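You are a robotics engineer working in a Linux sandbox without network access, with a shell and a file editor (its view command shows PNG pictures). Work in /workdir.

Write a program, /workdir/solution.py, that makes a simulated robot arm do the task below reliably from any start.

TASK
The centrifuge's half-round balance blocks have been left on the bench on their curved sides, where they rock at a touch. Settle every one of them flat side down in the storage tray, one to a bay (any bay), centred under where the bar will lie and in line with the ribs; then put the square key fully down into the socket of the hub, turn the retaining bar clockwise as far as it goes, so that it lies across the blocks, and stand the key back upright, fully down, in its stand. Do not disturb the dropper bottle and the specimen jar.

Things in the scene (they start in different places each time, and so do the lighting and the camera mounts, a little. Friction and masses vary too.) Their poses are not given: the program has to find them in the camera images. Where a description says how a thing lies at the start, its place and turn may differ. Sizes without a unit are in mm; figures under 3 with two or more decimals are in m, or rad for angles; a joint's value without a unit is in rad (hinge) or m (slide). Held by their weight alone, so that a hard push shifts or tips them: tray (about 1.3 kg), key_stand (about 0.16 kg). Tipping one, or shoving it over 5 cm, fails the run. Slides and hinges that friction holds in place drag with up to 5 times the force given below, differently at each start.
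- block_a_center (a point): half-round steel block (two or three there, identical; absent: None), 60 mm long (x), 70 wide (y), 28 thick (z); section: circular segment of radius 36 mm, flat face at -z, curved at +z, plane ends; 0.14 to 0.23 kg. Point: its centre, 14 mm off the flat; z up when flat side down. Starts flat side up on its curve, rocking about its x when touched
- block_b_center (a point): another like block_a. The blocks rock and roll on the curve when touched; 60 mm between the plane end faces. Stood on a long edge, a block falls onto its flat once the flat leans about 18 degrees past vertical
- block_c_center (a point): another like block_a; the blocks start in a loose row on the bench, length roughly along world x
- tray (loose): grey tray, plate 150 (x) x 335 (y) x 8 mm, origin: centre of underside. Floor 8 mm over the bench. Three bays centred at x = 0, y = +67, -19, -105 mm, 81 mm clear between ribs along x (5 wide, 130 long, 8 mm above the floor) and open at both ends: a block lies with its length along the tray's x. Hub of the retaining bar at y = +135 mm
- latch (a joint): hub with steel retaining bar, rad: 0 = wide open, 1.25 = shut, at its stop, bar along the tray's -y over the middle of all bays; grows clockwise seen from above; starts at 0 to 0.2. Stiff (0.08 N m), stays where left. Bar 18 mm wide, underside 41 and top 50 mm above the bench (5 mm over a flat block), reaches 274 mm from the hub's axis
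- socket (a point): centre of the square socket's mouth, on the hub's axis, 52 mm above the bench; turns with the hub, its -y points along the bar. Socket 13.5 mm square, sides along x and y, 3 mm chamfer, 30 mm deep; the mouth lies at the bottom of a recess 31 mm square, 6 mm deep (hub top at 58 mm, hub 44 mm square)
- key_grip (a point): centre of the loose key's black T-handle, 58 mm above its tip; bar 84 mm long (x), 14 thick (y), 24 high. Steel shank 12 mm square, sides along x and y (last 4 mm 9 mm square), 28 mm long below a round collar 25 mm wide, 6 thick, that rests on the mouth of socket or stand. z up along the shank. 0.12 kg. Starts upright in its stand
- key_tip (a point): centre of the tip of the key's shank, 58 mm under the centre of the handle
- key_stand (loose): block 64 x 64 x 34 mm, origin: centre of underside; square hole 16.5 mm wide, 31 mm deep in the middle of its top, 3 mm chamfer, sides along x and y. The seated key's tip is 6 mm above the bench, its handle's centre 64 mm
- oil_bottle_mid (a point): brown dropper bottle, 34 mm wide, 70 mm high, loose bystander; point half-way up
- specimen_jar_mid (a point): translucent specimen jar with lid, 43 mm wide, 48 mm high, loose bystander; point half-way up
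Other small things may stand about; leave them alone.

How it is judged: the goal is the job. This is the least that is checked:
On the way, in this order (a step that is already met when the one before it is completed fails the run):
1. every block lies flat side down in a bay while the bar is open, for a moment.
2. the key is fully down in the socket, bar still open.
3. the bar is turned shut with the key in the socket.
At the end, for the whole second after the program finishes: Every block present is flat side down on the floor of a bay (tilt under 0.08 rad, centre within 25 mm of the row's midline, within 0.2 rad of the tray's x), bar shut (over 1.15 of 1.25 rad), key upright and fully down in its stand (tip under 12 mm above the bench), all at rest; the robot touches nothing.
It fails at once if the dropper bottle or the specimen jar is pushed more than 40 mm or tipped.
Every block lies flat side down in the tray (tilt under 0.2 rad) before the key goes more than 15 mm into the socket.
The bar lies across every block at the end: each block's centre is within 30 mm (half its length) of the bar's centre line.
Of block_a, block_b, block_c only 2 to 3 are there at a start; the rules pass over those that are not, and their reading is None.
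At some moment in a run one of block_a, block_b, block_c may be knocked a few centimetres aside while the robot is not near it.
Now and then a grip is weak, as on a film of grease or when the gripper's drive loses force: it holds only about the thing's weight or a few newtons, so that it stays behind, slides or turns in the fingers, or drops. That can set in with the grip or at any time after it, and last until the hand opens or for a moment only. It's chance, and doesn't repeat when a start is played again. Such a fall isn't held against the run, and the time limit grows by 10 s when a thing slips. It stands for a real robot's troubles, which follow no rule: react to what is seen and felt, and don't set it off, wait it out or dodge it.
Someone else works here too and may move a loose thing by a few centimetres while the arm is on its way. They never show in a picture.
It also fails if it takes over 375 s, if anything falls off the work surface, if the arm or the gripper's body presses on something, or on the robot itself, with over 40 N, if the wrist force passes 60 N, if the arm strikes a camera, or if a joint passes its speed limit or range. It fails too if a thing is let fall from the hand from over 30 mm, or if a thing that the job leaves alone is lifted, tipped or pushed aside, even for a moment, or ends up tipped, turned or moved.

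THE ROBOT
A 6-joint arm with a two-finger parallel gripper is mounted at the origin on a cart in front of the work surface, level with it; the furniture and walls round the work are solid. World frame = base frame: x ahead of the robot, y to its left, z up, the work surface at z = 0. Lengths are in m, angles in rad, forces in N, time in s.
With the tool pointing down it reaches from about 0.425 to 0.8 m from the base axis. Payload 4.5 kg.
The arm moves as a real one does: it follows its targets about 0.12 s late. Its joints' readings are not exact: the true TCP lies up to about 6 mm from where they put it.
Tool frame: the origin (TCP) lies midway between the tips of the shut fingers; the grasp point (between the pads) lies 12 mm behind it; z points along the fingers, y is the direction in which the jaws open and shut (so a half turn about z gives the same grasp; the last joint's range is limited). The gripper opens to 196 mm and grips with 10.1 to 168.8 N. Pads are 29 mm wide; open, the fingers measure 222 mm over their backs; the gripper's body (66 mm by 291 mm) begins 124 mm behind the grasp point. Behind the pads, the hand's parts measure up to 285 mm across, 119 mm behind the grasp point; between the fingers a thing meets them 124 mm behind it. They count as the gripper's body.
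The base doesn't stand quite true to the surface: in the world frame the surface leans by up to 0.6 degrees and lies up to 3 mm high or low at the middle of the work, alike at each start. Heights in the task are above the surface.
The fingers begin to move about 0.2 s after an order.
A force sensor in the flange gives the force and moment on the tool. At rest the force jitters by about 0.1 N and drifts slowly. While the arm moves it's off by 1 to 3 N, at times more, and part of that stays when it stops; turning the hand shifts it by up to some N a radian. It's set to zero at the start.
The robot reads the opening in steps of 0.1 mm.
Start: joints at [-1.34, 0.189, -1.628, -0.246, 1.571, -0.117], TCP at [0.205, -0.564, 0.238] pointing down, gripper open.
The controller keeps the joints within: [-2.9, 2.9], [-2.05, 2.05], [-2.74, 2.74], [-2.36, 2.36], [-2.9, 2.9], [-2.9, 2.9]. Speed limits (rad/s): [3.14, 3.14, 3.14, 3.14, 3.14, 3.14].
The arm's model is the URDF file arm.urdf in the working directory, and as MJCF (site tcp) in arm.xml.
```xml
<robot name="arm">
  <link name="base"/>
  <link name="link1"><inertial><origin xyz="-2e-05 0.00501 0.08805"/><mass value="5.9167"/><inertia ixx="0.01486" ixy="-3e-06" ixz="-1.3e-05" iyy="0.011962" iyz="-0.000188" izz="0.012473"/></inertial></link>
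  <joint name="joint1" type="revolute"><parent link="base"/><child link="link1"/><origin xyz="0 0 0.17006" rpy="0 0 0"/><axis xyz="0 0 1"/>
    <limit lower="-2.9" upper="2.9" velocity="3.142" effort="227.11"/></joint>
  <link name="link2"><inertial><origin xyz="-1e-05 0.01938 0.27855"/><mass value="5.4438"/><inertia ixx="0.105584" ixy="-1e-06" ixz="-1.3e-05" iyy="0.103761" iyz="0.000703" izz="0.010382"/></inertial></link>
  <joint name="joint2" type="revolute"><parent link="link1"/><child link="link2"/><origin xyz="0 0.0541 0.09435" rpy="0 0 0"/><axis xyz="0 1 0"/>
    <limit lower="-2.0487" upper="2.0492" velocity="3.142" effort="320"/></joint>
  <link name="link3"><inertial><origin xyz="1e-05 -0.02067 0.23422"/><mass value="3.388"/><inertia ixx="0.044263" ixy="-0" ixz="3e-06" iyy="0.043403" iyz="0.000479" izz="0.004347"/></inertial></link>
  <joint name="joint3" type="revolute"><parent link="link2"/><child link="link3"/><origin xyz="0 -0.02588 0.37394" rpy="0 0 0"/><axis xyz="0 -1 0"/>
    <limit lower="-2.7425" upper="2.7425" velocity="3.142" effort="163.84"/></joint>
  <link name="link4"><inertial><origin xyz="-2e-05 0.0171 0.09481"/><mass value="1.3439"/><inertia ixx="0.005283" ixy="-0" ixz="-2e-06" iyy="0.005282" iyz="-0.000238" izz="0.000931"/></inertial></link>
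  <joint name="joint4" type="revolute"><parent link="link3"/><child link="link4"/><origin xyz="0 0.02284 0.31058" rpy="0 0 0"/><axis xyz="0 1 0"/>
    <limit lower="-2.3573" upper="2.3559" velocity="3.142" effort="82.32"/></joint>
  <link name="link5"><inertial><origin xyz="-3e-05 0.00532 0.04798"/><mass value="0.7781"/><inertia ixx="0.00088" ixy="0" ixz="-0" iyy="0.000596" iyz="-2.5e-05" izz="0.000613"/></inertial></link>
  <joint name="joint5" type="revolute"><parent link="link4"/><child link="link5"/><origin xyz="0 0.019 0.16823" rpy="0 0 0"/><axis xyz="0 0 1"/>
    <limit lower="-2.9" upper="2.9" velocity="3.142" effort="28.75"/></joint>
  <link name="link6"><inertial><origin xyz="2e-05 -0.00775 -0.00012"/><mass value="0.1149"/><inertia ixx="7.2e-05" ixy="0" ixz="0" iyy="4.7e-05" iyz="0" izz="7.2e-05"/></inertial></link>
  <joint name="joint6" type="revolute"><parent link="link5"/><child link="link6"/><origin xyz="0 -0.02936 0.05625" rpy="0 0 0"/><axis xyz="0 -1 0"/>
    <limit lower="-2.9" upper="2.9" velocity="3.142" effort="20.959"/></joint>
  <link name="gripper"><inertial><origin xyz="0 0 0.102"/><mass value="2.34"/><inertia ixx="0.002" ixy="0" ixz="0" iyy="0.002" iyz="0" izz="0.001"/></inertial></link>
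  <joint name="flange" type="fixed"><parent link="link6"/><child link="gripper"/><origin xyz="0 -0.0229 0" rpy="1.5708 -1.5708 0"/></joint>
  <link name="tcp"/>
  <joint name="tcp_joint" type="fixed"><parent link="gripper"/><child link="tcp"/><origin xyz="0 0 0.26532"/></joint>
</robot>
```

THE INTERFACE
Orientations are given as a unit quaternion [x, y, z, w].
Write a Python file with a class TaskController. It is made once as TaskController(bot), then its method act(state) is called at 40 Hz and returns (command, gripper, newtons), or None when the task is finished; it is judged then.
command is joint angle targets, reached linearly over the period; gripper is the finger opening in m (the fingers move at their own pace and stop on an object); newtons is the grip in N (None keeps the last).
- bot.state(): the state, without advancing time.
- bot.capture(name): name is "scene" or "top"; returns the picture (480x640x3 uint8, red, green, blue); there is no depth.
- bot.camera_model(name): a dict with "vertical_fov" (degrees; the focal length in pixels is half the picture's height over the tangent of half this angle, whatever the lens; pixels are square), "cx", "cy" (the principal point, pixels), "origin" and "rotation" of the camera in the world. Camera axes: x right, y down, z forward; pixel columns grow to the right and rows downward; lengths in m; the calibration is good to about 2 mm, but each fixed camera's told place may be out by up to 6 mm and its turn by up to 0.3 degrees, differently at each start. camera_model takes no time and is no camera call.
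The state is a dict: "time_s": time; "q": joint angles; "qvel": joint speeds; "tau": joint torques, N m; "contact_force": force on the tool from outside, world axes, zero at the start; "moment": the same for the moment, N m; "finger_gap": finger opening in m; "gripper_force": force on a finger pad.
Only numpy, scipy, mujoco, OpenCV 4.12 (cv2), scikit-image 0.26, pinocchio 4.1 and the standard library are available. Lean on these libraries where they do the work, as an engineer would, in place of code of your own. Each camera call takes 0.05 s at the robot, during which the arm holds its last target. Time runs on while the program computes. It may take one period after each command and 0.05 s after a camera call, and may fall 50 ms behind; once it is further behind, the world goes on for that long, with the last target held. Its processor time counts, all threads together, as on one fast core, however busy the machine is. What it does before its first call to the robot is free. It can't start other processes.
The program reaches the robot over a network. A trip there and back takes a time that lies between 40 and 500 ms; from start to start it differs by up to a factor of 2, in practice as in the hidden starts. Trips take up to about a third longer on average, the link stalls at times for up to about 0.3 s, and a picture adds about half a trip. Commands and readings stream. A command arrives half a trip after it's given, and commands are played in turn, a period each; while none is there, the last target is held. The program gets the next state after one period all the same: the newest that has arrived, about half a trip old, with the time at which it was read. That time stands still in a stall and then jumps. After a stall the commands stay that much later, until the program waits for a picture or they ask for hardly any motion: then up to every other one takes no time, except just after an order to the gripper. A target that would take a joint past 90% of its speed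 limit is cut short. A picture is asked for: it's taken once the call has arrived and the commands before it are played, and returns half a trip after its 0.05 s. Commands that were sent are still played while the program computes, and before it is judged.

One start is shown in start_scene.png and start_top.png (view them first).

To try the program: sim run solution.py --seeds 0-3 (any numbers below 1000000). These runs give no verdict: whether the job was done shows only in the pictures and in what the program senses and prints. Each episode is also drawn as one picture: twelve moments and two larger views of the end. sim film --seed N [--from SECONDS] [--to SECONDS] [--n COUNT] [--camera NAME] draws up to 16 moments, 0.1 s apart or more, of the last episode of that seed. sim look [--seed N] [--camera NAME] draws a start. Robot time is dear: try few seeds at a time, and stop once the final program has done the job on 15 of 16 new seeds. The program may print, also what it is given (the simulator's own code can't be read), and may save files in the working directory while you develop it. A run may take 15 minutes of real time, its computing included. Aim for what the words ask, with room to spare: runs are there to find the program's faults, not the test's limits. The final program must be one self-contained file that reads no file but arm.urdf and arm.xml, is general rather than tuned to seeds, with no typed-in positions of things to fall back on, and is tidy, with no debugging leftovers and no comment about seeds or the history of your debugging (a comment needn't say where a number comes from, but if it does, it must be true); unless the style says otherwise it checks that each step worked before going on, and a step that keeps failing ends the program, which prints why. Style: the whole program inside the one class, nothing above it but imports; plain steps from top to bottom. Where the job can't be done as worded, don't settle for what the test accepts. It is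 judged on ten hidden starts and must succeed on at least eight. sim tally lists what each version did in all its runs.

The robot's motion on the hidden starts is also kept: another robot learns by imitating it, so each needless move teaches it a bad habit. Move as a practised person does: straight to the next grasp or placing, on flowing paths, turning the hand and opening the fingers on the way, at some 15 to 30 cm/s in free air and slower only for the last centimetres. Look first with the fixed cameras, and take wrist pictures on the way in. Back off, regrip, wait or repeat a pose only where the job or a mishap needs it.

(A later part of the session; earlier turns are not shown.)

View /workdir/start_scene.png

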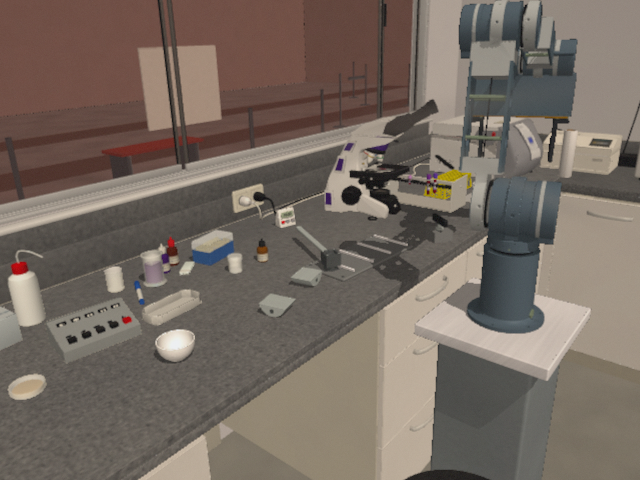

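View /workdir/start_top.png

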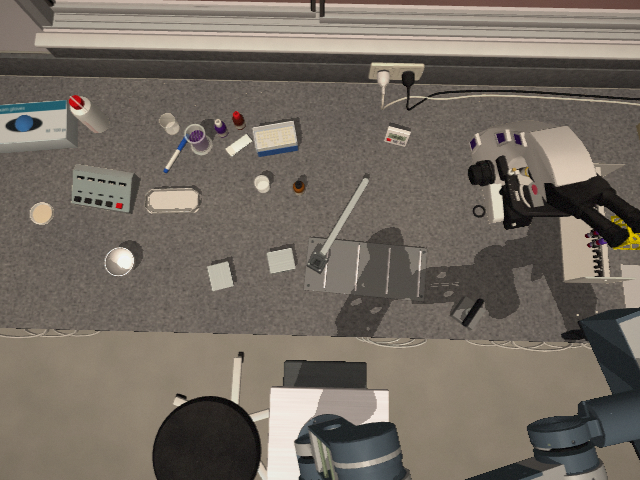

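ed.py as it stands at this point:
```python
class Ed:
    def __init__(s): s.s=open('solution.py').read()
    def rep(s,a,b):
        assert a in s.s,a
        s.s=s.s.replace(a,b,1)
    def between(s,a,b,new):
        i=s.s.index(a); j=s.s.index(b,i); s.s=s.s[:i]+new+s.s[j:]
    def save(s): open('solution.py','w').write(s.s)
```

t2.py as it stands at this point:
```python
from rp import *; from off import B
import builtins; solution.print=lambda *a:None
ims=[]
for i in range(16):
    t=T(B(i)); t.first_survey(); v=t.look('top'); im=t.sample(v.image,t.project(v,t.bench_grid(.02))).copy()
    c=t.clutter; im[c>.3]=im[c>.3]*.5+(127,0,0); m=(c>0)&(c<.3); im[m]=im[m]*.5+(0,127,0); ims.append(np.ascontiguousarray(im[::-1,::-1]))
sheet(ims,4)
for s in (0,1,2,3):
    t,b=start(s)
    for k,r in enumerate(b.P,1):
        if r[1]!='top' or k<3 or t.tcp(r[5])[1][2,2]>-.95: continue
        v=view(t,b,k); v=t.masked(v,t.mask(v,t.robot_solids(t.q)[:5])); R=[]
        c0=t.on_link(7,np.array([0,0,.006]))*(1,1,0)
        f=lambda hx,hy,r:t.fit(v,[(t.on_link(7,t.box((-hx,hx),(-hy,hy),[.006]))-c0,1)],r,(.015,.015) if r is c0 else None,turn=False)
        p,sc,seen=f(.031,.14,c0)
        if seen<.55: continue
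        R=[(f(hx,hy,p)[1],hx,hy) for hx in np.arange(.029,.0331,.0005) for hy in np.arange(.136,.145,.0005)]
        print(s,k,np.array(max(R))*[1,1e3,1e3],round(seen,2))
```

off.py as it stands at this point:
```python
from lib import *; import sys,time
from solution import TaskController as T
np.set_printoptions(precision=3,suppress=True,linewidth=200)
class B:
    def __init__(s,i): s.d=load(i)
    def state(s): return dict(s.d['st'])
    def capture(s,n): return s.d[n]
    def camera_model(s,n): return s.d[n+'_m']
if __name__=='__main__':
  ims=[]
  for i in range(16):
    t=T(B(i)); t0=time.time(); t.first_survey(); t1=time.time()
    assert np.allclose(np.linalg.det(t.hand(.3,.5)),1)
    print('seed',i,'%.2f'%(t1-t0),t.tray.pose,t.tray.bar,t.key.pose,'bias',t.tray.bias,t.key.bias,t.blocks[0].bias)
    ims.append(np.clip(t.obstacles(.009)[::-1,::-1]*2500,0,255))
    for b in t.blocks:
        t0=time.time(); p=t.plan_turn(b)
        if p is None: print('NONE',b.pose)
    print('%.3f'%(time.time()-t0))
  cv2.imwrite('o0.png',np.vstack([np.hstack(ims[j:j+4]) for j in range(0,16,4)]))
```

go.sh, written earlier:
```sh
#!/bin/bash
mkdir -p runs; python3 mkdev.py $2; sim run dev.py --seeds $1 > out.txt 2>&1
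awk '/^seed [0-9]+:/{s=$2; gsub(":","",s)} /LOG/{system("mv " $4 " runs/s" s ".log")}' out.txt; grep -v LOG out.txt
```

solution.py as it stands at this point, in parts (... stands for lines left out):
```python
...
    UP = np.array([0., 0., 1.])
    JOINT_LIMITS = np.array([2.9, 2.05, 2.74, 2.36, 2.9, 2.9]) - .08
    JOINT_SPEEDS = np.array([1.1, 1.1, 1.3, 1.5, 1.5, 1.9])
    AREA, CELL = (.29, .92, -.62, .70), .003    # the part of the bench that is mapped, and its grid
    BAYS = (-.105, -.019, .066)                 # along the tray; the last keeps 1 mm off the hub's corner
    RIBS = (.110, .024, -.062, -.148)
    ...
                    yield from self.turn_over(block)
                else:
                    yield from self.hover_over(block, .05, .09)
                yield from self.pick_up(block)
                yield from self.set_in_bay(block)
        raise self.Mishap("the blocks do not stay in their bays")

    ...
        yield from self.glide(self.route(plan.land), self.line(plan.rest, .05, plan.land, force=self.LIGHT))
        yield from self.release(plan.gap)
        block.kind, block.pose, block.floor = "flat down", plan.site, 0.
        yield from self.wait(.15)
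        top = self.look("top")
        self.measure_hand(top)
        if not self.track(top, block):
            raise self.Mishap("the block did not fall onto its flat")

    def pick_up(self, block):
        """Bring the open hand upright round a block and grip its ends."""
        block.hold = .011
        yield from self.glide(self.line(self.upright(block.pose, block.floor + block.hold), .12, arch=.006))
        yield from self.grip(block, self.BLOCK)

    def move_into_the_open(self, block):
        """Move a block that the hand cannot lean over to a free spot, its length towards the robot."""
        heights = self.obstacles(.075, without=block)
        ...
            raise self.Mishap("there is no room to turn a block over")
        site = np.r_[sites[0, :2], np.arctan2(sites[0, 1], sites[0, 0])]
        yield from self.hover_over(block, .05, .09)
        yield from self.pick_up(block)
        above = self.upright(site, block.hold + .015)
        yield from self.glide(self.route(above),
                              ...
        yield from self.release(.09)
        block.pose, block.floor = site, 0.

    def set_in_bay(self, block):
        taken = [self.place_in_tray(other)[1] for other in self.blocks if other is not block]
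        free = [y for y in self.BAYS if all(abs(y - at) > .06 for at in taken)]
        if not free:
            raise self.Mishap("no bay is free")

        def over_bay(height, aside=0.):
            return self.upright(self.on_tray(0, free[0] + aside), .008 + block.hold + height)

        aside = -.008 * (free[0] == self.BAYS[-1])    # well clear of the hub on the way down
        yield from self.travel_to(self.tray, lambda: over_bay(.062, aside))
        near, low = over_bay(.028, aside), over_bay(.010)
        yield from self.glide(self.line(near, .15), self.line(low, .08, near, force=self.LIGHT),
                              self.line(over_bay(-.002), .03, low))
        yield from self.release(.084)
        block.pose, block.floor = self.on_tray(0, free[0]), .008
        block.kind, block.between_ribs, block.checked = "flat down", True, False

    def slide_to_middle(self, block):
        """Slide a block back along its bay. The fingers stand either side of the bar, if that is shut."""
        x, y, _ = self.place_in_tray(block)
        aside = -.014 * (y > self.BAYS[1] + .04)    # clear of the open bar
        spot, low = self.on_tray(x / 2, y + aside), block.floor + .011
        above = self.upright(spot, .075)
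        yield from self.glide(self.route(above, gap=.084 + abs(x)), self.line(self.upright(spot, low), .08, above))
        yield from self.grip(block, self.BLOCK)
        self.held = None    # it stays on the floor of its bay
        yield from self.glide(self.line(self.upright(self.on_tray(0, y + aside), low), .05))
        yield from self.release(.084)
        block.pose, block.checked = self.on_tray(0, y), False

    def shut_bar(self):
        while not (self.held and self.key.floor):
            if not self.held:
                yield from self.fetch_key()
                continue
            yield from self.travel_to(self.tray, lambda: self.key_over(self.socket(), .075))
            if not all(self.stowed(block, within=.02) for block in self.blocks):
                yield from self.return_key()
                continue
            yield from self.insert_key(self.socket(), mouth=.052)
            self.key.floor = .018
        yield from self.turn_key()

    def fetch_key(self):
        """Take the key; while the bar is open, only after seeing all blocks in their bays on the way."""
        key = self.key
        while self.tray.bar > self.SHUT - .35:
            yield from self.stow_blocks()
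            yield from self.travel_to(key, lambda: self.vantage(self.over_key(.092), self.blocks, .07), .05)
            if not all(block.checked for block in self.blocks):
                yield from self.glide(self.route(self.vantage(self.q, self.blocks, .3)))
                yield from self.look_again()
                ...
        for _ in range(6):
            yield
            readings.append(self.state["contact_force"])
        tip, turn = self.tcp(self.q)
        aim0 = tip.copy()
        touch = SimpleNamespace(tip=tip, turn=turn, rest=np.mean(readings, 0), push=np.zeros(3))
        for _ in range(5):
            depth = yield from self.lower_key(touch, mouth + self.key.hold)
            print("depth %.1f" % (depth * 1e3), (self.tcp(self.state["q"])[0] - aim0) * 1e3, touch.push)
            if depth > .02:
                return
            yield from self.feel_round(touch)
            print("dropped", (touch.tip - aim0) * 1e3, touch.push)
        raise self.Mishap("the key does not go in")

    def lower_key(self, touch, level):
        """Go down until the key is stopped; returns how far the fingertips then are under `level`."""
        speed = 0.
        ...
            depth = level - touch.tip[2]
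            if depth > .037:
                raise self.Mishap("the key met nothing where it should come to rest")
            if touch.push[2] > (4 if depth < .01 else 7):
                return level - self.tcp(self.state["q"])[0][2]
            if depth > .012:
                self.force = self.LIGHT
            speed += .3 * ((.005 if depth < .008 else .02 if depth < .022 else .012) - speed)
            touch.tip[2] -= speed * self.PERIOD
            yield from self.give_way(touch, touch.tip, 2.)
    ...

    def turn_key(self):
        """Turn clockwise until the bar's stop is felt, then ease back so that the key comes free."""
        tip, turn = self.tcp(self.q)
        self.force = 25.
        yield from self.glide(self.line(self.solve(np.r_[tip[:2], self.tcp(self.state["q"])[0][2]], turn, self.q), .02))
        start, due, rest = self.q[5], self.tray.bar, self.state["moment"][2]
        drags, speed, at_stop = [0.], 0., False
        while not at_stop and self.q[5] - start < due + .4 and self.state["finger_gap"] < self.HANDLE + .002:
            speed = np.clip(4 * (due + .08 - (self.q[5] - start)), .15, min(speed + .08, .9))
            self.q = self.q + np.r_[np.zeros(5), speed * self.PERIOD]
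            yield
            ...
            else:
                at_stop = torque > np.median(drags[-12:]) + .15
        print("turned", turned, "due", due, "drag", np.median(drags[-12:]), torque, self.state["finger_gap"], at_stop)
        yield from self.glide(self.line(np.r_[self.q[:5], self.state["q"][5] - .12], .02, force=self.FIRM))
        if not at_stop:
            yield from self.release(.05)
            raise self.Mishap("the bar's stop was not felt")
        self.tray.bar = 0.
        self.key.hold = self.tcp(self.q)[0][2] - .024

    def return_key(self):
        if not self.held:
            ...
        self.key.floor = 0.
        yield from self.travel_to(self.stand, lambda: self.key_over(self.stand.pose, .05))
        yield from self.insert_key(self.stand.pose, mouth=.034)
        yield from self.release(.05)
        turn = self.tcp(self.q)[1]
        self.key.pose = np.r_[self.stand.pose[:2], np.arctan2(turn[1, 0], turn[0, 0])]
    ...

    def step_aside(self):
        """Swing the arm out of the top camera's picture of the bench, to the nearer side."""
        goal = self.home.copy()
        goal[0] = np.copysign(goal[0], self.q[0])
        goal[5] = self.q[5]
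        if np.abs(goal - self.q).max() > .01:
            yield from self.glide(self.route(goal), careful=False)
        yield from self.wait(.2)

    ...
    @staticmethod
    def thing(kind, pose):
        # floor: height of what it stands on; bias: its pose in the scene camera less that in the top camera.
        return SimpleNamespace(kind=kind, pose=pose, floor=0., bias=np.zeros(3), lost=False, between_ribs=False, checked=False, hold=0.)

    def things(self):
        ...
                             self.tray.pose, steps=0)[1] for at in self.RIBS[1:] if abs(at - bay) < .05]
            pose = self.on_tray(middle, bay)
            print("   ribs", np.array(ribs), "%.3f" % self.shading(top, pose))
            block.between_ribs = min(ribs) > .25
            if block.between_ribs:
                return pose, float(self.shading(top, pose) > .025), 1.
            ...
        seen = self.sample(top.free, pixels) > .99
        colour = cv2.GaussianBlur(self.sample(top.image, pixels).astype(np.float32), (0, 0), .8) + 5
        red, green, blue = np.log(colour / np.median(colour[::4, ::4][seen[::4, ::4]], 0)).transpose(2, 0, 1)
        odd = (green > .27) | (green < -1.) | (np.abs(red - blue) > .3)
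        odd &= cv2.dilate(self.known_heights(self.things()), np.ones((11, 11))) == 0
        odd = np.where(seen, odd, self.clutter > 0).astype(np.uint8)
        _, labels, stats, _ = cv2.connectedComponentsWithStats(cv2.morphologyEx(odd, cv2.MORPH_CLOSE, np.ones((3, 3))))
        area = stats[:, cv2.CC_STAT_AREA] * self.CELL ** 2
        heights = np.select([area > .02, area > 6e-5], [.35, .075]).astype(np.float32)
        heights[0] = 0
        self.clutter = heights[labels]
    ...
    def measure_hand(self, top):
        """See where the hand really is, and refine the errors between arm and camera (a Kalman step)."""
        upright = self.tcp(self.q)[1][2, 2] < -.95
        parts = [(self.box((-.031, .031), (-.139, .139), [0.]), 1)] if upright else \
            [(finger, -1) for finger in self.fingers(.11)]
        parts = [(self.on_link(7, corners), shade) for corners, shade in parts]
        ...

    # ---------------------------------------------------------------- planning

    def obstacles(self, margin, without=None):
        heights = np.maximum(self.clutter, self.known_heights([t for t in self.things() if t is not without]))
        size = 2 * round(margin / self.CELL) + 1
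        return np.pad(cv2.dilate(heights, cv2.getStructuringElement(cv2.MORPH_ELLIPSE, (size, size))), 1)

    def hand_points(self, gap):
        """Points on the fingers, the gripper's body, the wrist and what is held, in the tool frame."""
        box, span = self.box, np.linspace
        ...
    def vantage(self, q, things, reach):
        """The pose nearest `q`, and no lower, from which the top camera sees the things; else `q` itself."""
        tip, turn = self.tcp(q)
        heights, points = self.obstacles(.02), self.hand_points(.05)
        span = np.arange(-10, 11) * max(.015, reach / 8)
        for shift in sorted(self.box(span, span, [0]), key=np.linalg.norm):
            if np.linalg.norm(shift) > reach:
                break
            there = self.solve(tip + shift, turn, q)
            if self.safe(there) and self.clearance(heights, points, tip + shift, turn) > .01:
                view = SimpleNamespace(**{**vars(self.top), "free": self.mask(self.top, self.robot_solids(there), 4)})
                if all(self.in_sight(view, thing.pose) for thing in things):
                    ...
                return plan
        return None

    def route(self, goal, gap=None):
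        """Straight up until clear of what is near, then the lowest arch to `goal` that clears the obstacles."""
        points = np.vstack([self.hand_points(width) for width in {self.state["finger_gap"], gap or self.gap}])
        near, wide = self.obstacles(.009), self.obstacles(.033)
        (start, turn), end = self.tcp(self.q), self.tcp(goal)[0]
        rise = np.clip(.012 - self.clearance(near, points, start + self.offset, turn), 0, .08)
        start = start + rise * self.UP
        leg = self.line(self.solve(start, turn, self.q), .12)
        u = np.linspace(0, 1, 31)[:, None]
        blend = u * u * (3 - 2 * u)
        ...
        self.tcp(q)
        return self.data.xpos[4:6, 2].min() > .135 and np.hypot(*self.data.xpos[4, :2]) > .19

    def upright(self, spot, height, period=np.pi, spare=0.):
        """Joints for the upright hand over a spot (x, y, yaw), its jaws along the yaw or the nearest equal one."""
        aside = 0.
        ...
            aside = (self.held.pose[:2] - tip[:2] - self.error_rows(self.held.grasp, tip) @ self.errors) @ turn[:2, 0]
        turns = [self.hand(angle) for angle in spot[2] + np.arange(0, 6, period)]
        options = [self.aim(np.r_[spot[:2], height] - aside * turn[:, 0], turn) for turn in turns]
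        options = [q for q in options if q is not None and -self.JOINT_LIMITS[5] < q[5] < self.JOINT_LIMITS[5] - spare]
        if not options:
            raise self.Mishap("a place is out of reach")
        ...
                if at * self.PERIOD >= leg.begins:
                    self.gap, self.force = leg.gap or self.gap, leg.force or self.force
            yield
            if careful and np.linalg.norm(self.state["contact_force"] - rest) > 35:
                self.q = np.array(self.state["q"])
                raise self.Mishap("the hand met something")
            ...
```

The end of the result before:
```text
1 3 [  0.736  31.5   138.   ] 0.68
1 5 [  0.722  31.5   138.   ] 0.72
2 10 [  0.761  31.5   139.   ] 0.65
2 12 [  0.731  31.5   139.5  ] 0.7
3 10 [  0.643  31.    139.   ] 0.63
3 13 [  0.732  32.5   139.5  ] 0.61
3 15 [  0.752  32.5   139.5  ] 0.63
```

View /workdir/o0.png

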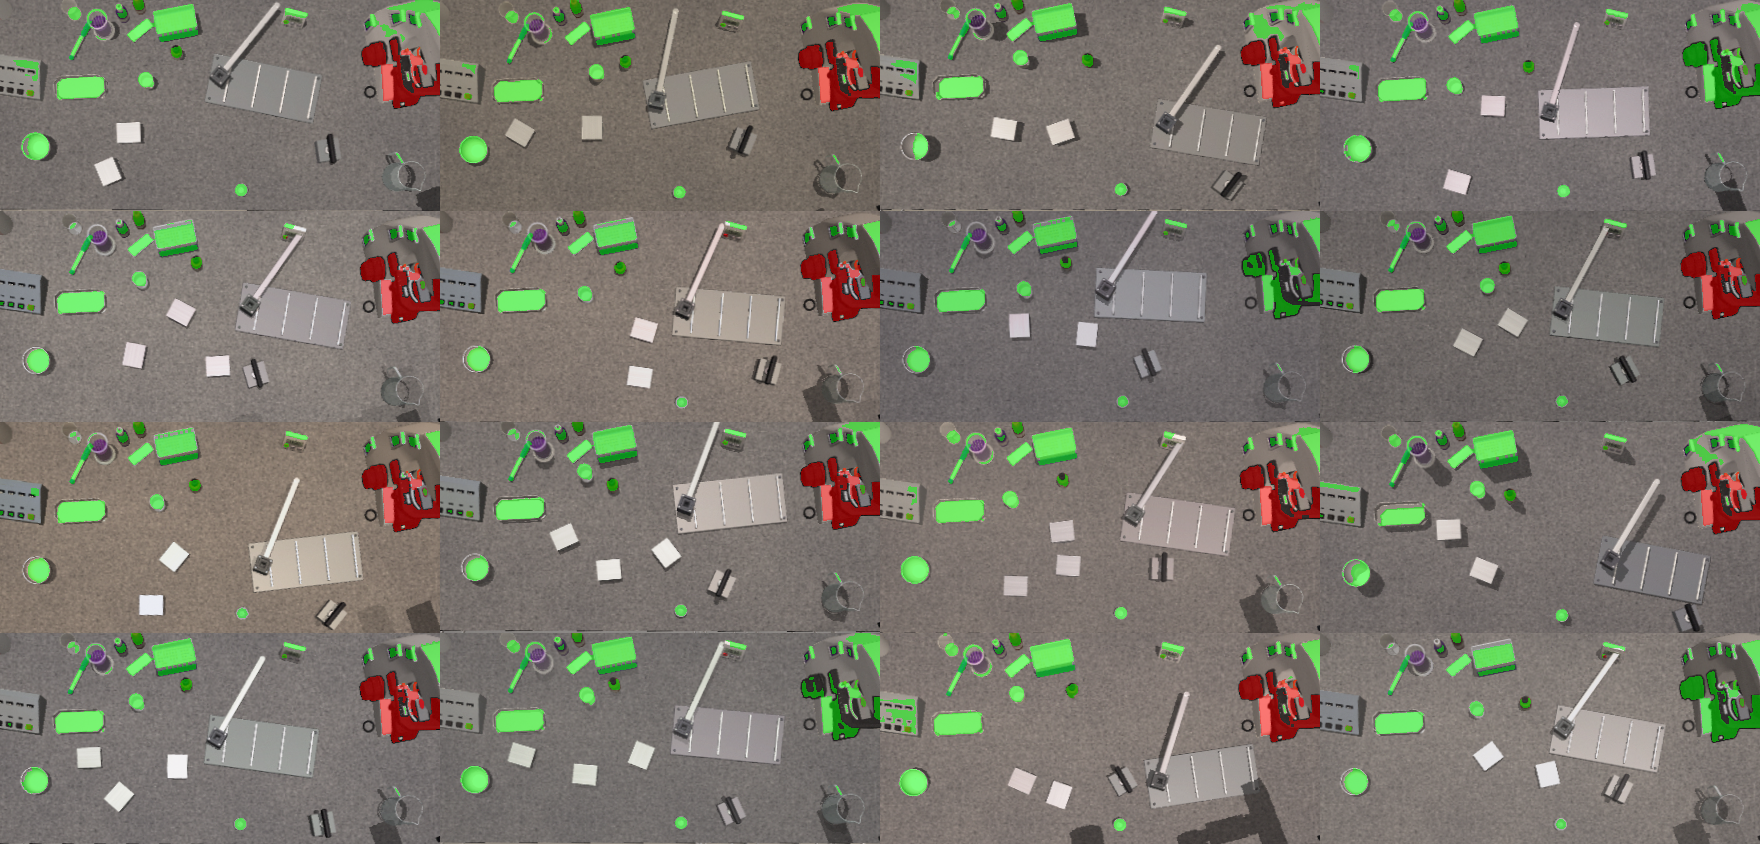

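```bash
cd /workdir; python3 - <<'E'
from ed import Ed
e=Ed()
e.rep("(.29, .92, -.62, .70)","(.29, .92, -.76, .70)")
e.rep("(green < -1.)","(green < -.9)")
e.rep("np.select([area > .02,","np.select([area > .018,")
e.rep("self.box((-.031, .031), (-.139, .139), [0.])","self.box((-.0315, .0315), (-.139, .139), [.006])")
e.between("    def pick_up","    def move_into",'''    def pick_up(self, block, for_bay=True):
        """Bring the open hand round a block and grip its ends, upright or leaning as its bay needs."""
        block.tilt = self.best_bay(block)[1] if for_bay else 0.
        block.hold = .011 + .0145 * abs(np.sin(block.tilt))
        grasp = self.over(block.pose, block.floor + block.hold, block.tilt)
        yield from self.glide(self.line(grasp, .12, arch=.006))
        yield from self.grip(block, self.BLOCK)

''')
e.rep('''        yield from self.pick_up(block)
        above =''','''        yield from self.pick_up(block, for_bay=False)
        above =''')
e.between("    def set_in_bay","    def shut_bar",'''    def set_in_bay(self, block):
        def over_bay(height, aside=0.):
            bay = self.best_bay(block)[0]
            return self.over_bay(0, bay + aside * (bay == self.BAYS[-1]), block.hold + height, block.tilt)

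        # The way down into the bay next to the hub keeps a little aside of it.
        yield from self.travel_to(self.tray, lambda: over_bay(.062, -.008))
        bay, near, low = self.best_bay(block)[0], over_bay(.028, -.008), over_bay(.010)
        yield from self.glide(self.line(near, .15), self.line(low, .08, near, force=self.LIGHT),
                              self.line(over_bay(-.002), .03, low))
        yield from self.release(.084)
        block.pose, block.floor = self.on_tray(0, bay), .008
        block.kind, block.between_ribs, block.checked = "flat down", True, False

    def slide_to_middle(self, block):
        """Slide a block back along its bay. The fingers stand either side of the bar, if that is shut."""
        x, y, _ = self.place_in_tray(block)
        tilt = self.best_bay(block, [y])[1]
        along = y - .014 * (y > self.BAYS[1] + .04)    # clear of the open bar
        low = .011 + .0145 * abs(np.sin(tilt))
        above = self.over_bay(x / 2, along, low + .056, tilt)
        yield from self.glide(self.route(above, gap=.084 + abs(x)),
                              self.line(self.over_bay(x / 2, along, low, tilt), .08, above))
        yield from self.grip(block, self.BLOCK)
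        self.held = None    # it stays on the floor of its bay
        yield from self.glide(self.line(self.over_bay(0, along, low, tilt), .05))
        yield from self.release(.084)
        block.pose, block.checked = self.on_tray(0, y), False

    def best_bay(self, block, bays=None):
        """A free bay, and the least tilt that keeps the gripper's body clear of tall things there."""
        if bays is None:
            taken = [self.place_in_tray(other)[1] for other in self.blocks if other is not block]
            bays = [y for y in self.BAYS if all(abs(y - at) > .06 for at in taken)]
        if not bays:
            raise self.Mishap("no bay is free")
        heights, body = self.obstacles(0, tall=.027), self.hand_points(0)
        body = body[body[:, 2] < -.13]
        for tilt in [abs(block.tilt)] if block is self.held else (0., .25, .45, .6):
            for bay in bays:
                spot = self.on_tray(0, bay)
                if self.clearance(heights, body, np.r_[spot[:2], .02], self.hand(spot[2], tilt)) > .01:
                    # The hand leans towards the hub, which is its left or its right.
                    heading = self.tcp(self.over(spot, .02))[1][:2, 1]
                    return bay, np.copysign(tilt, heading @ (np.cos(spot[2]), np.sin(spot[2])))
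        raise self.GiveUp("the hand has no room over a free bay")

    def over_bay(self, x, y, height, tilt):
        return self.over(self.on_tray(x, y) + (0, 0, np.pi * (tilt < 0)), .008 + height, tilt, 2 * np.pi if tilt else np.pi)

''')
e.s=e.s.replace("self.upright(","self.over(")
e.rep("self.over(hole, height + self.key.hold, np.pi / 2, spare","self.over(hole, height + self.key.hold, period=np.pi / 2, spare")
e.between("    def upright(","        options = [q for",'''    def over(self, spot, height, tilt=0., period=np.pi, spare=0.):
        """Joints for the hand over a spot (x, y, yaw), its jaws along the yaw or the nearest equal one."""
        aside = 0.
        if self.held:    # how far off centre it was gripped, by what is now known of the errors
            tip, turn = self.tcp(self.held.grasp)
            miss = self.held.pose[:2] - tip[:2] - self.error_rows(self.held.grasp, tip) @ self.errors
            aside = miss @ (-turn[1, 1], turn[0, 1])
        options = [self.aim(np.r_[spot[:2], height] - aside * self.lean(yaw), self.hand(yaw, tilt))
                   for yaw in spot[2] + np.arange(0, 6, period)]
''')
e.between("    def obstacles","    def hand_points",'''    def obstacles(self, margin, without=None, tall=.027):
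        """A map of heights, with a margin round all things and a margin of its own round tall ones."""
        heights = np.maximum(self.clutter, self.known_heights([t for t in self.things() if t is not without]))
        size = 2 * round(margin / self.CELL) + 1
        heights = cv2.dilate(heights, cv2.getStructuringElement(cv2.MORPH_ELLIPSE, (size, size)))
        heights[cv2.distanceTransform((self.clutter < .3).astype(np.uint8), cv2.DIST_L2, 3) < tall / self.CELL] = .35
        return np.pad(heights, 1)

''')
e.rep("heights, points = self.obstacles(.02), self.hand_points(.05)","heights, points = self.obstacles(.02, tall=.11), self.hand_points(.05)")
e.rep("self.clearance(heights, points, tip + shift, turn) > .01:","(not shift.any() or self.clearance(heights, points, tip + shift, turn) > .01):")
e.rep('''        goal = self.home.copy()
''','''        if self.held is self.key and self.key.floor:
            yield from self.release(.05)
        goal = self.home.copy()
''')
e.rep("self.route(goal), careful=False)","self.route(goal, least_height=.17), careful=False)")
e.rep("def route(self, goal, gap=None):","def route(self, goal, gap=None, least_height=0.):")
e.rep("        start = start + rise * self.UP\n","        start = start + max(rise, least_height - start[2]) * self.UP\n")
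e.rep("self.solve(start, turn, self.q), .12)","self.solve(start, turn, self.q), .12 + least_height / 2)")
e.rep("between_ribs=False, checked=False, hold=0.)","between_ribs=False, checked=False, hold=0., tilt=0.)")
# seating and turning
e.rep('''            if depth > .02:
                return
''','''            if depth > .02:
                # Take the load off before the grip is firm again.
                touch.tip[2] = self.tcp(self.state["q"])[0][2]
                yield from self.glide(self.line(self.solve(touch.tip, turn, self.q), .05))
                self.key.hold = touch.tip[2] - (mouth - .028)
                return
''')
e.rep("(4 if depth < .01 else 7)","(4 if depth < .01 else 6)")
e.rep("(.005 if depth < .008 else .02 if depth < .022 else .012)","(.006 if depth < .008 else .025 if depth < .023 else .009)")
e.between('''        tip, turn = self.tcp(self.q)
        self.force = 25.''',"        start, due, rest",'''        yield from self.wait(.15)
        self.force = 25.
''')
e.rep("due + .4 and","due + .45 and")
e.rep("np.clip(4 * (due + .08 - (self.q[5] - start)), .15, min(speed + .08, .9))","min(max(4 * (due + .14 - (self.q[5] - start)), .2), speed + .06, .9)")
e.rep('''self.state["q"][5] - .12]''','''self.state["q"][5] - .15]''')
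e.rep('''            yield from self.release(.05)
            raise self.Mishap("the bar's''','''            raise self.Mishap("the bar's''')
e.rep("        self.key.hold = self.tcp(self.q)[0][2] - .024\n","")
e.rep("block.between_ribs = min(ribs) > .25","block.between_ribs = min(ribs) > .25 or block.between_ribs and self.tray.bar < self.SHUT - .35")
e.rep("- rest) > 35","- rest) > 30")
e.save()
E
python3 t2.py >/dev/null; python3 -c "
from off import *
import solution; solution.print=lambda *a:None
for i in range(16):
    t=T(B(i)); t.first_survey(); t.q=np.array([0,.3,-1.9,-.5,1.57,1.5]); print(i,(t.clutter>.3).sum(),t.best_bay(t.blocks[0]),t.best_bay(t.blocks[0],[t.BAYS[0]]))
"; ./go.sh 2,4,6 | grep -vE "route|track (tray|key|flat up)|shading 0.00|ribs"
```

```text
0 9087 (-0.105, np.float64(-0.0)) (-0.105, np.float64(-0.0))
1 9137 (-0.105, np.float64(-0.0)) (-0.105, np.float64(-0.0))
2 9604 (-0.019, np.float64(-0.0)) (-0.105, np.float64(-0.25))
3 8484 (-0.105, np.float64(-0.0)) (-0.105, np.float64(-0.0))
4 8106 (-0.105, np.float64(-0.0)) (-0.105, np.float64(-0.0))
5 8365 (-0.105, np.float64(-0.0)) (-0.105, np.float64(-0.0))
6 7325 (-0.105, np.float64(-0.0)) (-0.105, np.float64(-0.0))
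7 8477 (-0.105, np.float64(-0.0)) (-0.105, np.float64(-0.0))
8 8257 (-0.105, np.float64(-0.0)) (-0.105, np.float64(-0.0))
9 9002 (-0.105, np.float64(-0.0)) (-0.105, np.float64(-0.0))
10 8769 (-0.105, np.float64(-0.0)) (-0.105, np.float64(-0.0))
11 9307 (-0.019, np.float64(-0.0)) (-0.105, np.float64(-0.45))
12 8649 (-0.105, np.float64(-0.0)) (-0.105, np.float64(-0.0))
13 6178 (-0.105, np.float64(-0.0)) (-0.105, np.float64(-0.0))
14 8762 (-0.105, np.float64(-0.0)) (-0.105, np.float64(-0.0))
15 7974 (-0.105, np.float64(-0.0)) (-0.105, np.float64(-0.0))
seed 2: ran (72.04 s, 0.81 s of it while the program computed)
  peaks (forces smoothed over 0.04 s; joint_speed as a share of its limit): {'wrist_N': 27.19, 'joint_speed': 0.53}; upsets: ['tray was moved 19 mm at 14.4 s', 'block_c knocked at 57.8 s']
  printed:
    0.0 p2 plan [55. 63.] 0.1 [0.5245 0.156  0.3491] [0.5245 0.156  0.3211] 0.7231693171480318 2.161372425343754
    0.0 p2 plan [55. 63.] 0.1 [0.5245 0.156  0.3491] [0.5245 0.156  0.3211] 0.7231693171480318 2.161372425343754
    4.9 p3    hand False [6.25 5.75] [6.25 5.75] 0.77 0.63
    4.9 p3 plan [55. 63.] 0.1 [0.5243 0.1563 0.3491] [0.5243 0.1563 0.3267] 0.7078581567858919 2.160515306943685
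    10.3 p4    hand False [5.0225 4.0187] [-0.75 -1.25] 0.58 0.68
    10.3 p4    shading 0.104
    10.3 p4    track flat down [ 5.1212 -5.6121  5.5788] 0.69 0.97
    15.1 p5    hand True [9.5524 1.0507] [ 3.25 -2.25] 0.76 0.49
    15.8 p6    hand True [8.4398 0.8456] [-0.75 -0.5 ] 0.73 0.47
    18.2 p6 plan [55. 63.] 0.1 [0.5338 0.325  0.6981] [0.5338 0.325  2.9671] 1.8732878602454512 1.9400399135118234
    18.2 p6 plan [55. 63.] 0.1 [0.5338 0.325  0.6981] [0.5338 0.325  2.9671] 1.8732878602454512 1.9400399135118234
    21.4 p7    hand False [5.5544 5.6438] [-0.    2.75] 0.78 0.54
    21.4 p7    track flat down [ 1.0046 -0.1696  0.9926] 1.00 1.00
    21.4 p7 plan [55. 63.] 0.1 [0.5335 0.325  0.6981] [0.5335 0.325  2.9615] 1.88330081102481 1.9406381837866886
    27.1 p8    hand False [-0.0255  6.039 ] [-4.5   2.75] 0.52 0.63
    27.1 p8    shading 0.101
    27.1 p8    track flat down [-1.3086  7.5246 16.7363] 0.70 0.85
    32.4 p9    hand True [9.1405 2.2683] [0.75 0.75] 0.72 0.44
    34.7 p9 vantage [-0.045  0.     0.   ]
    36.6 p10    hand True [ 7.3381 -0.8583] [-1.25 -0.25] 0.75 0.66
    36.6 p10    track flat down [-0.0199  0.0023 -1.052 ] 1.00 1.00
    36.6 p10    track flat down [1.3567 0.1046 1.9853] 1.00 1.00
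    36.6 p11 scene key [-0.5    -0.5    11.7428] 0.80 0.80 0.69
    41.1 p12    hand True [7.4536 1.7654] [-0.25 -0.5 ] 0.73 0.70
    41.1 p13 scene tray [0.25 0.5  0.  ] 0.29 0.29 0.96
    43.6 p13 depth -0.6 [ 0.4336 -0.1905 -2.3683] [-1.0234  0.8239  4.3169]
    45.8 p13 dropped [-1.6862  1.8004 -3.1435] [-0.8355  0.1762 -0.7805]
    47.0 p13 depth 3.1 [-1.1511  1.5742 -6.0611] [-1.2558  0.5781  4.7457]
    49.7 p13 dropped [-4.048   0.7353 -7.2701] [ 1.9478 -0.0826  0.9027]
    51.9 p13 depth 26.8 [ -3.5486   0.5086 -29.8472] [-1.8064  1.1313  7.0695]
    55.3 p13 turned 1.4134423224103099 due 1.1300000000000001 drag 0.46422010178157347 0.6348093041614024 0.013936 True
    57.5 p14    hand True [10.0042 -0.3972] [ 1.75 -0.  ] 0.78 0.33
    57.5 p14    track flat down [-23.1994   4.1267 -32.1909] 1.00 1.00
    57.5 p14    track flat down [ -7.7702   1.0357 -32.1909] 1.00 1.00
    57.5 p15 scene stand [-1.4913  2.7358 16.5728] 0.42 0.41 0.54
    61.2 p15 depth 6.8 [ 0.3509 -0.4536 -9.8434] [-1.2536  1.3606  6.4468]
    61.2 p15 dropped [  0.0724  -0.0431 -18.1228] [-0.0168 -0.1654  1.4084]
    62.8 p15 depth 30.2 [  0.517   -0.6134 -33.1591] [-1.0922  1.4891  7.2108]
    63.6 p15 vantage [-0.0375 -0.0375  0.    ]
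    64.5 p16    hand True [9.7479 0.4264] [1.   1.25] 0.76 0.37
    64.5 p16    track flat down [-8.0676  1.556   1.5329] 1.00 1.00
    64.5 p16    track flat down [ 0.6311 -0.1776  1.5329] 1.00 1.00
    64.5 p16 final 6.938893903907228e-18 [array([-21., -19.,   0.]), array([ 1., 66.,  0.])]
    68.5 p16 vantage [-0.1875 -0.1125  0.    ]
    70.2 p17    hand True [ 8.4455 -0.4787] [-1. -0.] 0.68 0.59
    70.2 p17    track flat down [-0.9803  0.1977  0.    ] 1.00 1.00
    70.2 p17    track flat down [0. 0. 0.] 1.00 1.00
    70.2 p17 final 6.938893903907228e-18 [array([ -1., -19.,   0.]), array([ 1., 66.,  0.])]
    70.2 p17 Done: the blocks are under the bar and the key is in its stand.
seed 4: ran (70.36 s, 0.81 s of it while the program computed)
  peaks (forces smoothed over 0.04 s; joint_speed as a share of its limit): {'wrist_N': 20.71, 'joint_speed': 0.6}
  printed:
    0.0 p2 plan [48. 68.] 0.1 [0.4558 0.045  0.    ] [0.4558 0.045  0.0446] 0.8133063678453487 2.53967816524548
    0.0 p2 plan [48. 68.] 0.1 [0.4558 0.045  0.    ] [0.4558 0.045  0.0446] 0.8133063678453487 2.53967816524548
    4.2 p3    hand False [-3.75  2.  ] [-3.75  2.  ] 0.78 0.58
    4.2 p3 plan [48. 68.] 0.1 [0.4558 0.0448 0.    ] [0.4558 0.0448 0.0446] 0.8144149275573406 2.5344921263775113
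    9.4 p4    hand False [-9.1457  6.4526] [-5.5   5.75] 0.66 0.68
    9.4 p4    shading 0.086
    9.4 p4    track flat down [ 0.5 -0.5  0. ] 0.55 1.00
    14.1 p5    hand True [-2.5762  4.3782] [ 0.75 -0.75] 0.77 0.42
    16.1 p5 plan [55. 63.] 0.1 [0.6158 0.075  0.    ] [0.6158 0.155  2.6403] 1.938138178180894 2.3264152259659694
    16.1 p5 plan [55. 63.] 0.1 [0.6158 0.075  0.    ] [0.6158 0.155  2.6403] 1.938138178180894 2.3264152259659694
    18.6 p6    hand False [-5.3075  1.3942] [ 1.   -3.25] 0.79 0.51
    18.6 p6    track flat down [ 1.4297 -0.0855  0.    ] 1.00 1.00
    18.6 p6 plan [55. 63.] 0.1 [0.615  0.0753 0.    ] [0.615  0.1553 2.6403] 1.9382509364035791 2.3274494707447864
    23.9 p7    hand False [-6.3988  5.135 ] [1.75 1.  ] 0.68 0.68
    23.9 p7    shading 0.072
    23.9 p7    track flat down [ 3.25   -8.75   16.7363] 0.56 1.00
    27.9 p8    hand True [-2.8259  5.7819] [0.5  1.25] 0.78 0.36
    29.9 p8 plan [48. 68.] 0.1 [0.4878 0.2948 0.6981] [0.4878 0.2948 1.3851] 0.29221655936021007 2.0691570985093395
    29.9 p8 plan [48. 68.] 0.1 [0.4878 0.2948 0.6981] [0.4878 0.2948 1.3851] 0.29221655936021007 2.0691570985093395
    32.7 p9    hand False [-3.3136  3.8205] [ 4. -2.] 0.79 0.34
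    32.7 p9    track flat down [ 0.5  -0.25 -0.  ] 1.00 1.00
    32.7 p9    track flat down [ 1.9719 -0.3342  0.    ] 1.00 1.00
    32.7 p9 plan [48. 68.] 0.1 [0.488  0.2948 0.6981] [0.488  0.2948 1.3851] 0.29215808425261547 2.068444729695728
    38.1 p10    hand False [-6.6096  4.2839] [2.  0.5] 0.70 0.69
    38.1 p10    shading 0.077
    38.1 p10    track flat down [ 13.1899 -10.3123 -16.7363] 0.57 1.00
    42.8 p11    hand True [-3.3537  6.9536] [0.25 1.5 ] 0.78 0.32
    42.8 p11    track flat down [-0.0798  0.1277 -3.0357] 1.00 1.00
    44.7 p11 vantage [-0.03  -0.015  0.   ]
    46.5 p12    hand True [-2.025   4.4889] [ 2.25 -0.  ] 0.70 0.70
    46.5 p12    track flat down [ 2.4834 -0.5612  2.9939] 1.00 1.00
    46.5 p12    track flat down [ 0.0317 -0.1373  2.9939] 1.00 1.00
    46.5 p12    track flat down [-0.0445 -0.0102 -0.0418] 1.00 1.00
    46.5 p13 scene key [-0.75   -0.75   52.8425] 0.77 0.77 0.77
    50.6 p14    hand True [-3.9787  5.1587] [-0.5  -0.75] 0.77 0.69
    53.0 p14 depth 3.6 [ 0.133   0.0132 -6.5567] [-2.7645  0.494   4.1824]
    54.7 p14 dropped [-1.0204  1.8982 -7.3703] [-0.5493 -0.1616  0.8806]
    57.0 p14 depth 27.4 [ -0.332    1.7673 -30.4402] [-3.585  -0.5839  7.8179]
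    60.5 p14 turned 1.4324258293108543 due 1.12 drag 0.44854663416532586 0.6228384981211172 0.013936 True
    62.5 p15    hand True [-1.9421  5.2592] [1.5  0.75] 0.71 0.61
    62.5 p15    track flat down [-1.928   1.9729 -9.1974] 1.00 1.00
    62.5 p15    track flat down [-0.1644  1.6609 -9.1974] 1.00 1.00
    62.5 p16 scene stand [ -1.4192   3.3557 -11.0485] 0.50 0.50 0.79
    66.8 p16 depth 26.4 [  0.738   -0.2648 -29.3878] [-1.7073  1.0447  6.548 ]
    67.4 p16 vantage [0.   0.15 0.  ]
    68.7 p17    hand True [-3.9275  3.2316] [-0.25 -1.5 ] 0.72 0.50
    68.7 p17    track flat down [  0.0689   1.6579 -12.2632] 1.00 1.00
    68.7 p17    track flat down [-0.0684  0.0482 -3.0658] 1.00 1.00
    68.7 p17    track flat down [ 0.1905 -0.0017 -3.0658] 1.00 1.00
    68.7 p17 final 6.938893903907228e-18 [array([ 3., 66.,  0.]), array([   3., -105.,    0.]), array([  4., -19.,   0.])]
    68.7 p17 Done: the blocks are under the bar and the key is in its stand.
seed 6: ran (124.28 s, 3.21 s of it while the program computed)
  peaks (forces smoothed over 0.04 s; joint_speed as a share of its limit): {'wrist_N': 29.11, 'joint_speed': 0.6}; upsets: ['block_a knocked at 40.1 s']
  printed:
    0.0 p2 plan [36. 68.] 0.1 [0.5455 0.2395 3.4907] [0.5755 0.2795 1.6155] 0.3407874011158776 0.6012317145841122
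    0.0 p2 plan [36. 68.] 0.1 [0.5455 0.2395 3.4907] [0.5755 0.2795 1.6155] 0.3407874011158776 0.6012317145841122
    5.3 p3    hand False [-2.25  4.  ] [-2.25  4.  ] 0.77 0.29
    5.3 p4 scene flat up [-0.5     0.      5.6343] 0.68 0.68 0.76
    5.3 p4 plan [36. 68.] 0.1 [0.5455 0.2395 3.4907] [0.5755 0.2795 1.6155] 0.3407874011158776 0.6012317145841122
    11.4 p5    hand False [-2.5 -2. ] [-2.5 -2. ] 0.53 0.65
    11.4 p5    shading 0.090
    11.4 p5    track flat down [ 6.8451  0.207  33.4726] 0.53 0.89
    16.5 p6    hand True [7.3795 2.8672] [9.75 4.  ] 0.73 0.41
    20.9 p7    hand True [2.8264 2.4254] [1.75 1.75] 0.71 0.72
    20.9 p7    track flat down [ 4.2563 -1.1686  7.2389] 1.00 1.00
    20.9 p8 scene flat up [  0.5      0.25   -11.3112] 0.38 0.38 0.63
    25.4 p8 plan [48. 68.] 0.1 [0.5203 0.0373 0.    ] [0.5203 0.0373 0.0715] 0.8392573190689839 2.469121771020287
    25.4 p8 plan [48. 68.] 0.1 [0.5203 0.0373 0.    ] [0.5203 0.0373 0.0715] 0.8392573190689839 2.469121771020287
    26.8 p9    hand False [ 2.6563 -0.023 ] [ 0.75 -0.75] 0.75 0.58
    26.8 p9 plan [48. 68.] 0.1 [0.5241 0.0429 0.    ] [0.5241 0.0429 0.0938] 0.8328985571136583 2.476324170187276
    32.2 p10    hand False [0.7012 1.6984] [-0.75  1.75] 0.56 0.69
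    32.2 p10    shading 0.095
    32.2 p10    track flat down [ 1.25   -3.25   27.8938] 0.55 1.00
    36.2 p11    hand True [6.4196 3.9807] [1.25 0.75] 0.75 0.37
    38.5 p11 vantage [-0.015  0.     0.   ]
    40.2 p12    hand True [ 4.6688 -0.0702] [-0.25 -0.  ] 0.67 0.68
    40.2 p12    track flat down [ 0.4561  0.7106 -5.1674] 1.00 1.00
    40.2 p12    track flat down [ 6.0123 -0.0466  1.0341] 1.00 1.00
    40.2 p13 scene key [ 0.25   -0.75   35.2284] 0.77 0.77 0.76
    44.5 p14    hand True [3.4103 4.0564] [0.25 0.  ] 0.76 0.67
    44.5 p14    track flat down [ 0.0433 -0.7547  5.1706] 1.00 1.00
    46.5 p14 depth -0.7 [ 0.5023 -0.0548 -2.2814] [-1.3215  0.1095  4.1864]
    51.4 p14 dropped [-1.7973  2.3818 -3.3228] [ 0.5884 -0.5636  1.1098]
    52.6 p14 depth 3.2 [-1.155   2.3186 -6.2428] [-1.2493 -0.2804  4.4638]
    55.5 p14 dropped [-4.0437  0.879  -7.3919] [1.4565 2.6402 0.3827]
    57.7 p14 depth 27.1 [ -3.3331   1.244  -30.1227] [-0.8978  0.725   6.3623]
    61.5 p14 turned 1.4288485568563791 due 1.0550000000000002 drag 0.5623311371433699 0.06639619443713135 0.013936 False
    61.7 p14 shut_bar: the bar's stop was not felt
    66.2 p15 key found [0.6778 0.0206 4.4316] 0.7620745872193039 0.018
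    66.2 p15    track stand [ 1.3747 -2.0312  0.    ] 0.59 1.00
    66.2 p15    track flat down [ 2.9979 -0.1111  0.    ] 1.00 1.00
    66.2 p15    track flat down [ 5.9959 -0.2221  0.    ] 1.00 1.00
    66.2 p15    track flat down [-6.9952  0.2591  0.    ] 0.00 1.00
    66.2 p15    shading 0.011
    66.2 p15    shading 0.093
    66.2 p15    shading 0.075
    66.2 p15    track flat down [0. 0. 0.] 0.00 1.00
    66.2 p15    track flat down [  0.6109  -3.2891 -37.0282] 1.00 1.00
    66.2 p15    track flat down [ -0.4575 -10.7091 -42.6197] 1.00 1.00
    66.2 p15    track flat down [  -59.8019   -69.2861 -1552.6432] 0.00 1.00
    66.2 p15 vantage [0. 0. 0.]
    70.7 p16    hand True [4.6537 2.9487] [ 1.5 -1. ] 0.75 0.36
    70.7 p16    track flat down [-0.2862 -0.3926  6.7754] 1.00 1.00
    70.7 p16    track flat down [ 0.1316 -0.3829  6.7754] 1.00 1.00
    70.7 p17 scene key [  6.0437  -5.185  146.7848] 0.78 0.78 0.70
    76.8 p17 turned 1.620220140610518 due 1.2500000000000002 drag 1.0997459847621187 0.23895245202095083 0.013936 False
    77.0 p17 shut_bar: the bar's stop was not felt
    81.5 p18 key found [0.6786 0.0214 2.8846] 0.7133843548639626 0.018
    81.5 p18    track stand [ 1.3747 -1.7812  0.    ] 0.59 1.00
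    81.5 p18    track flat down [ 3.9965 -0.1675  0.    ] 1.00 1.00
    81.5 p18    track flat down [ 5.9947 -0.2513  0.    ] 1.00 1.00
    81.5 p18    track flat down [-50.9553   2.136    0.    ] 0.00 1.00
    81.5 p18    shading 0.012
    81.5 p18    shading 0.078
    81.5 p18    shading 0.012
    81.5 p18    track flat down [0. 0. 0.] 0.00 1.00
    81.5 p18    track flat down [  0.3489  -3.0754 -36.3759] 1.00 1.00
    81.5 p18    track flat down [ -1.051  -10.4846 -36.3025] 1.00 1.00
    86.0 p19    hand True [3.677  3.4703] [ 0.25 -0.25] 0.72 0.72
    86.0 p19    track flat down [-0.509  -0.4635  4.6666] 1.00 1.00
    86.0 p20 scene key [ 5.4099 -3.3255 23.4856] 0.78 0.78 0.69
    91.9 p20 turned 1.6276454667457112 due 1.2500000000000002 drag 1.0318374342491374 0.08442582473241521 0.013936 False
    92.1 p20 shut_bar: the bar's stop was not felt
    96.6 p21 key found [0.68   0.0235 1.2292] 0.7583293262489699 0.018
    96.6 p21    track stand [ 1.3747 -1.7812  0.    ] 0.59 1.00
    96.6 p21    track flat down [ 2.9955 -0.1634  0.    ] 1.00 1.00
    96.6 p21    track flat down [ 4.9926 -0.2723  0.    ] 1.00 1.00
    96.6 p21    track flat down [-51.9228   2.8323   0.    ] 0.00 1.00
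    96.6 p21    shading 0.015
    96.6 p21    shading 0.093
    96.6 p21    shading 0.078
    96.6 p21    shading 0.012
    96.6 p21    track flat down [0. 0. 0.] 0.00 1.00
    96.6 p21    track flat down [  0.0264  -3.5075 -48.977 ] 1.00 1.00
    96.6 p21    track flat down [ -2.0423 -10.2441 -20.946 ] 1.00 1.00
    96.6 p21    track flat down [ -113.0779   -66.2656 -1581.1464] 0.00 1.00
    96.6 p21 vantage [0. 0. 0.]
    101.1 p22    hand True [4.4355 3.4459] [ 1.   -0.25] 0.74 0.43
    101.1 p22    track flat down [-0.7645 -0.4117  4.5995] 1.00 1.00
    101.1 p22    track flat down [-0.1603 -0.4317  4.5995] 1.00 1.00
    101.1 p23 scene key [  6.2354  -5.452  164.399 ] 0.77 0.77 0.73
    107.2 p23 turned 1.6191669581174937 due 1.2550000000000001 drag 0.7726627790154293 0.22921562709294172 0.013936 False
    107.5 p23 shut_bar: the bar's stop was not felt
    112.0 p24 key found [0.6804 0.0243 2.8927] 0.7216766096594234 0.018
    112.0 p24    track stand [ 1.3747 -1.7812  0.    ] 0.59 1.00
    112.0 p24    track flat down [ 1.9974 -0.1015  0.    ] 1.00 1.00
    112.0 p24    track flat down [ 3.9948 -0.203   0.    ] 1.00 1.00
    112.0 p24    track flat down [-51.933    2.6384   0.    ] 0.00 1.00
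    112.0 p24    shading 0.011
    112.0 p24    shading 0.095
    112.0 p24    track flat down [0. 0. 0.] 0.00 1.00
    112.0 p24    track flat down [ -0.33    -3.2162 -39.7233] 1.00 1.00
    112.0 p24    track flat down [ -2.2192 -10.6785 -50.7596] 1.00 1.00
    116.5 p25    hand True [3.3126 2.9075] [-0.25 -0.75] 0.73 0.72
    116.5 p25    track flat down [-0.25 -0.25  0.  ] 1.00 1.00
    116.5 p26 scene key [ 6.0357 -3.7631 17.6142] 0.78 0.78 0.68
    122.5 p26 turned 1.6237683043943427 due 1.2500000000000002 drag 1.0637386712131216 0.09615107057495755 0.013936 False
    122.7 p26 shut_bar: the bar's stop was not felt
    122.7 p26 Stopped: shut_bar failed 5 times
seed 2 drawn, picture: /workdir/pics/film_51_2.png
seed 4 drawn, picture: /workdir/pics/film_51_4.png
seed 6 drawn, picture: /workdir/pics/film_51_6.png
3 run
```

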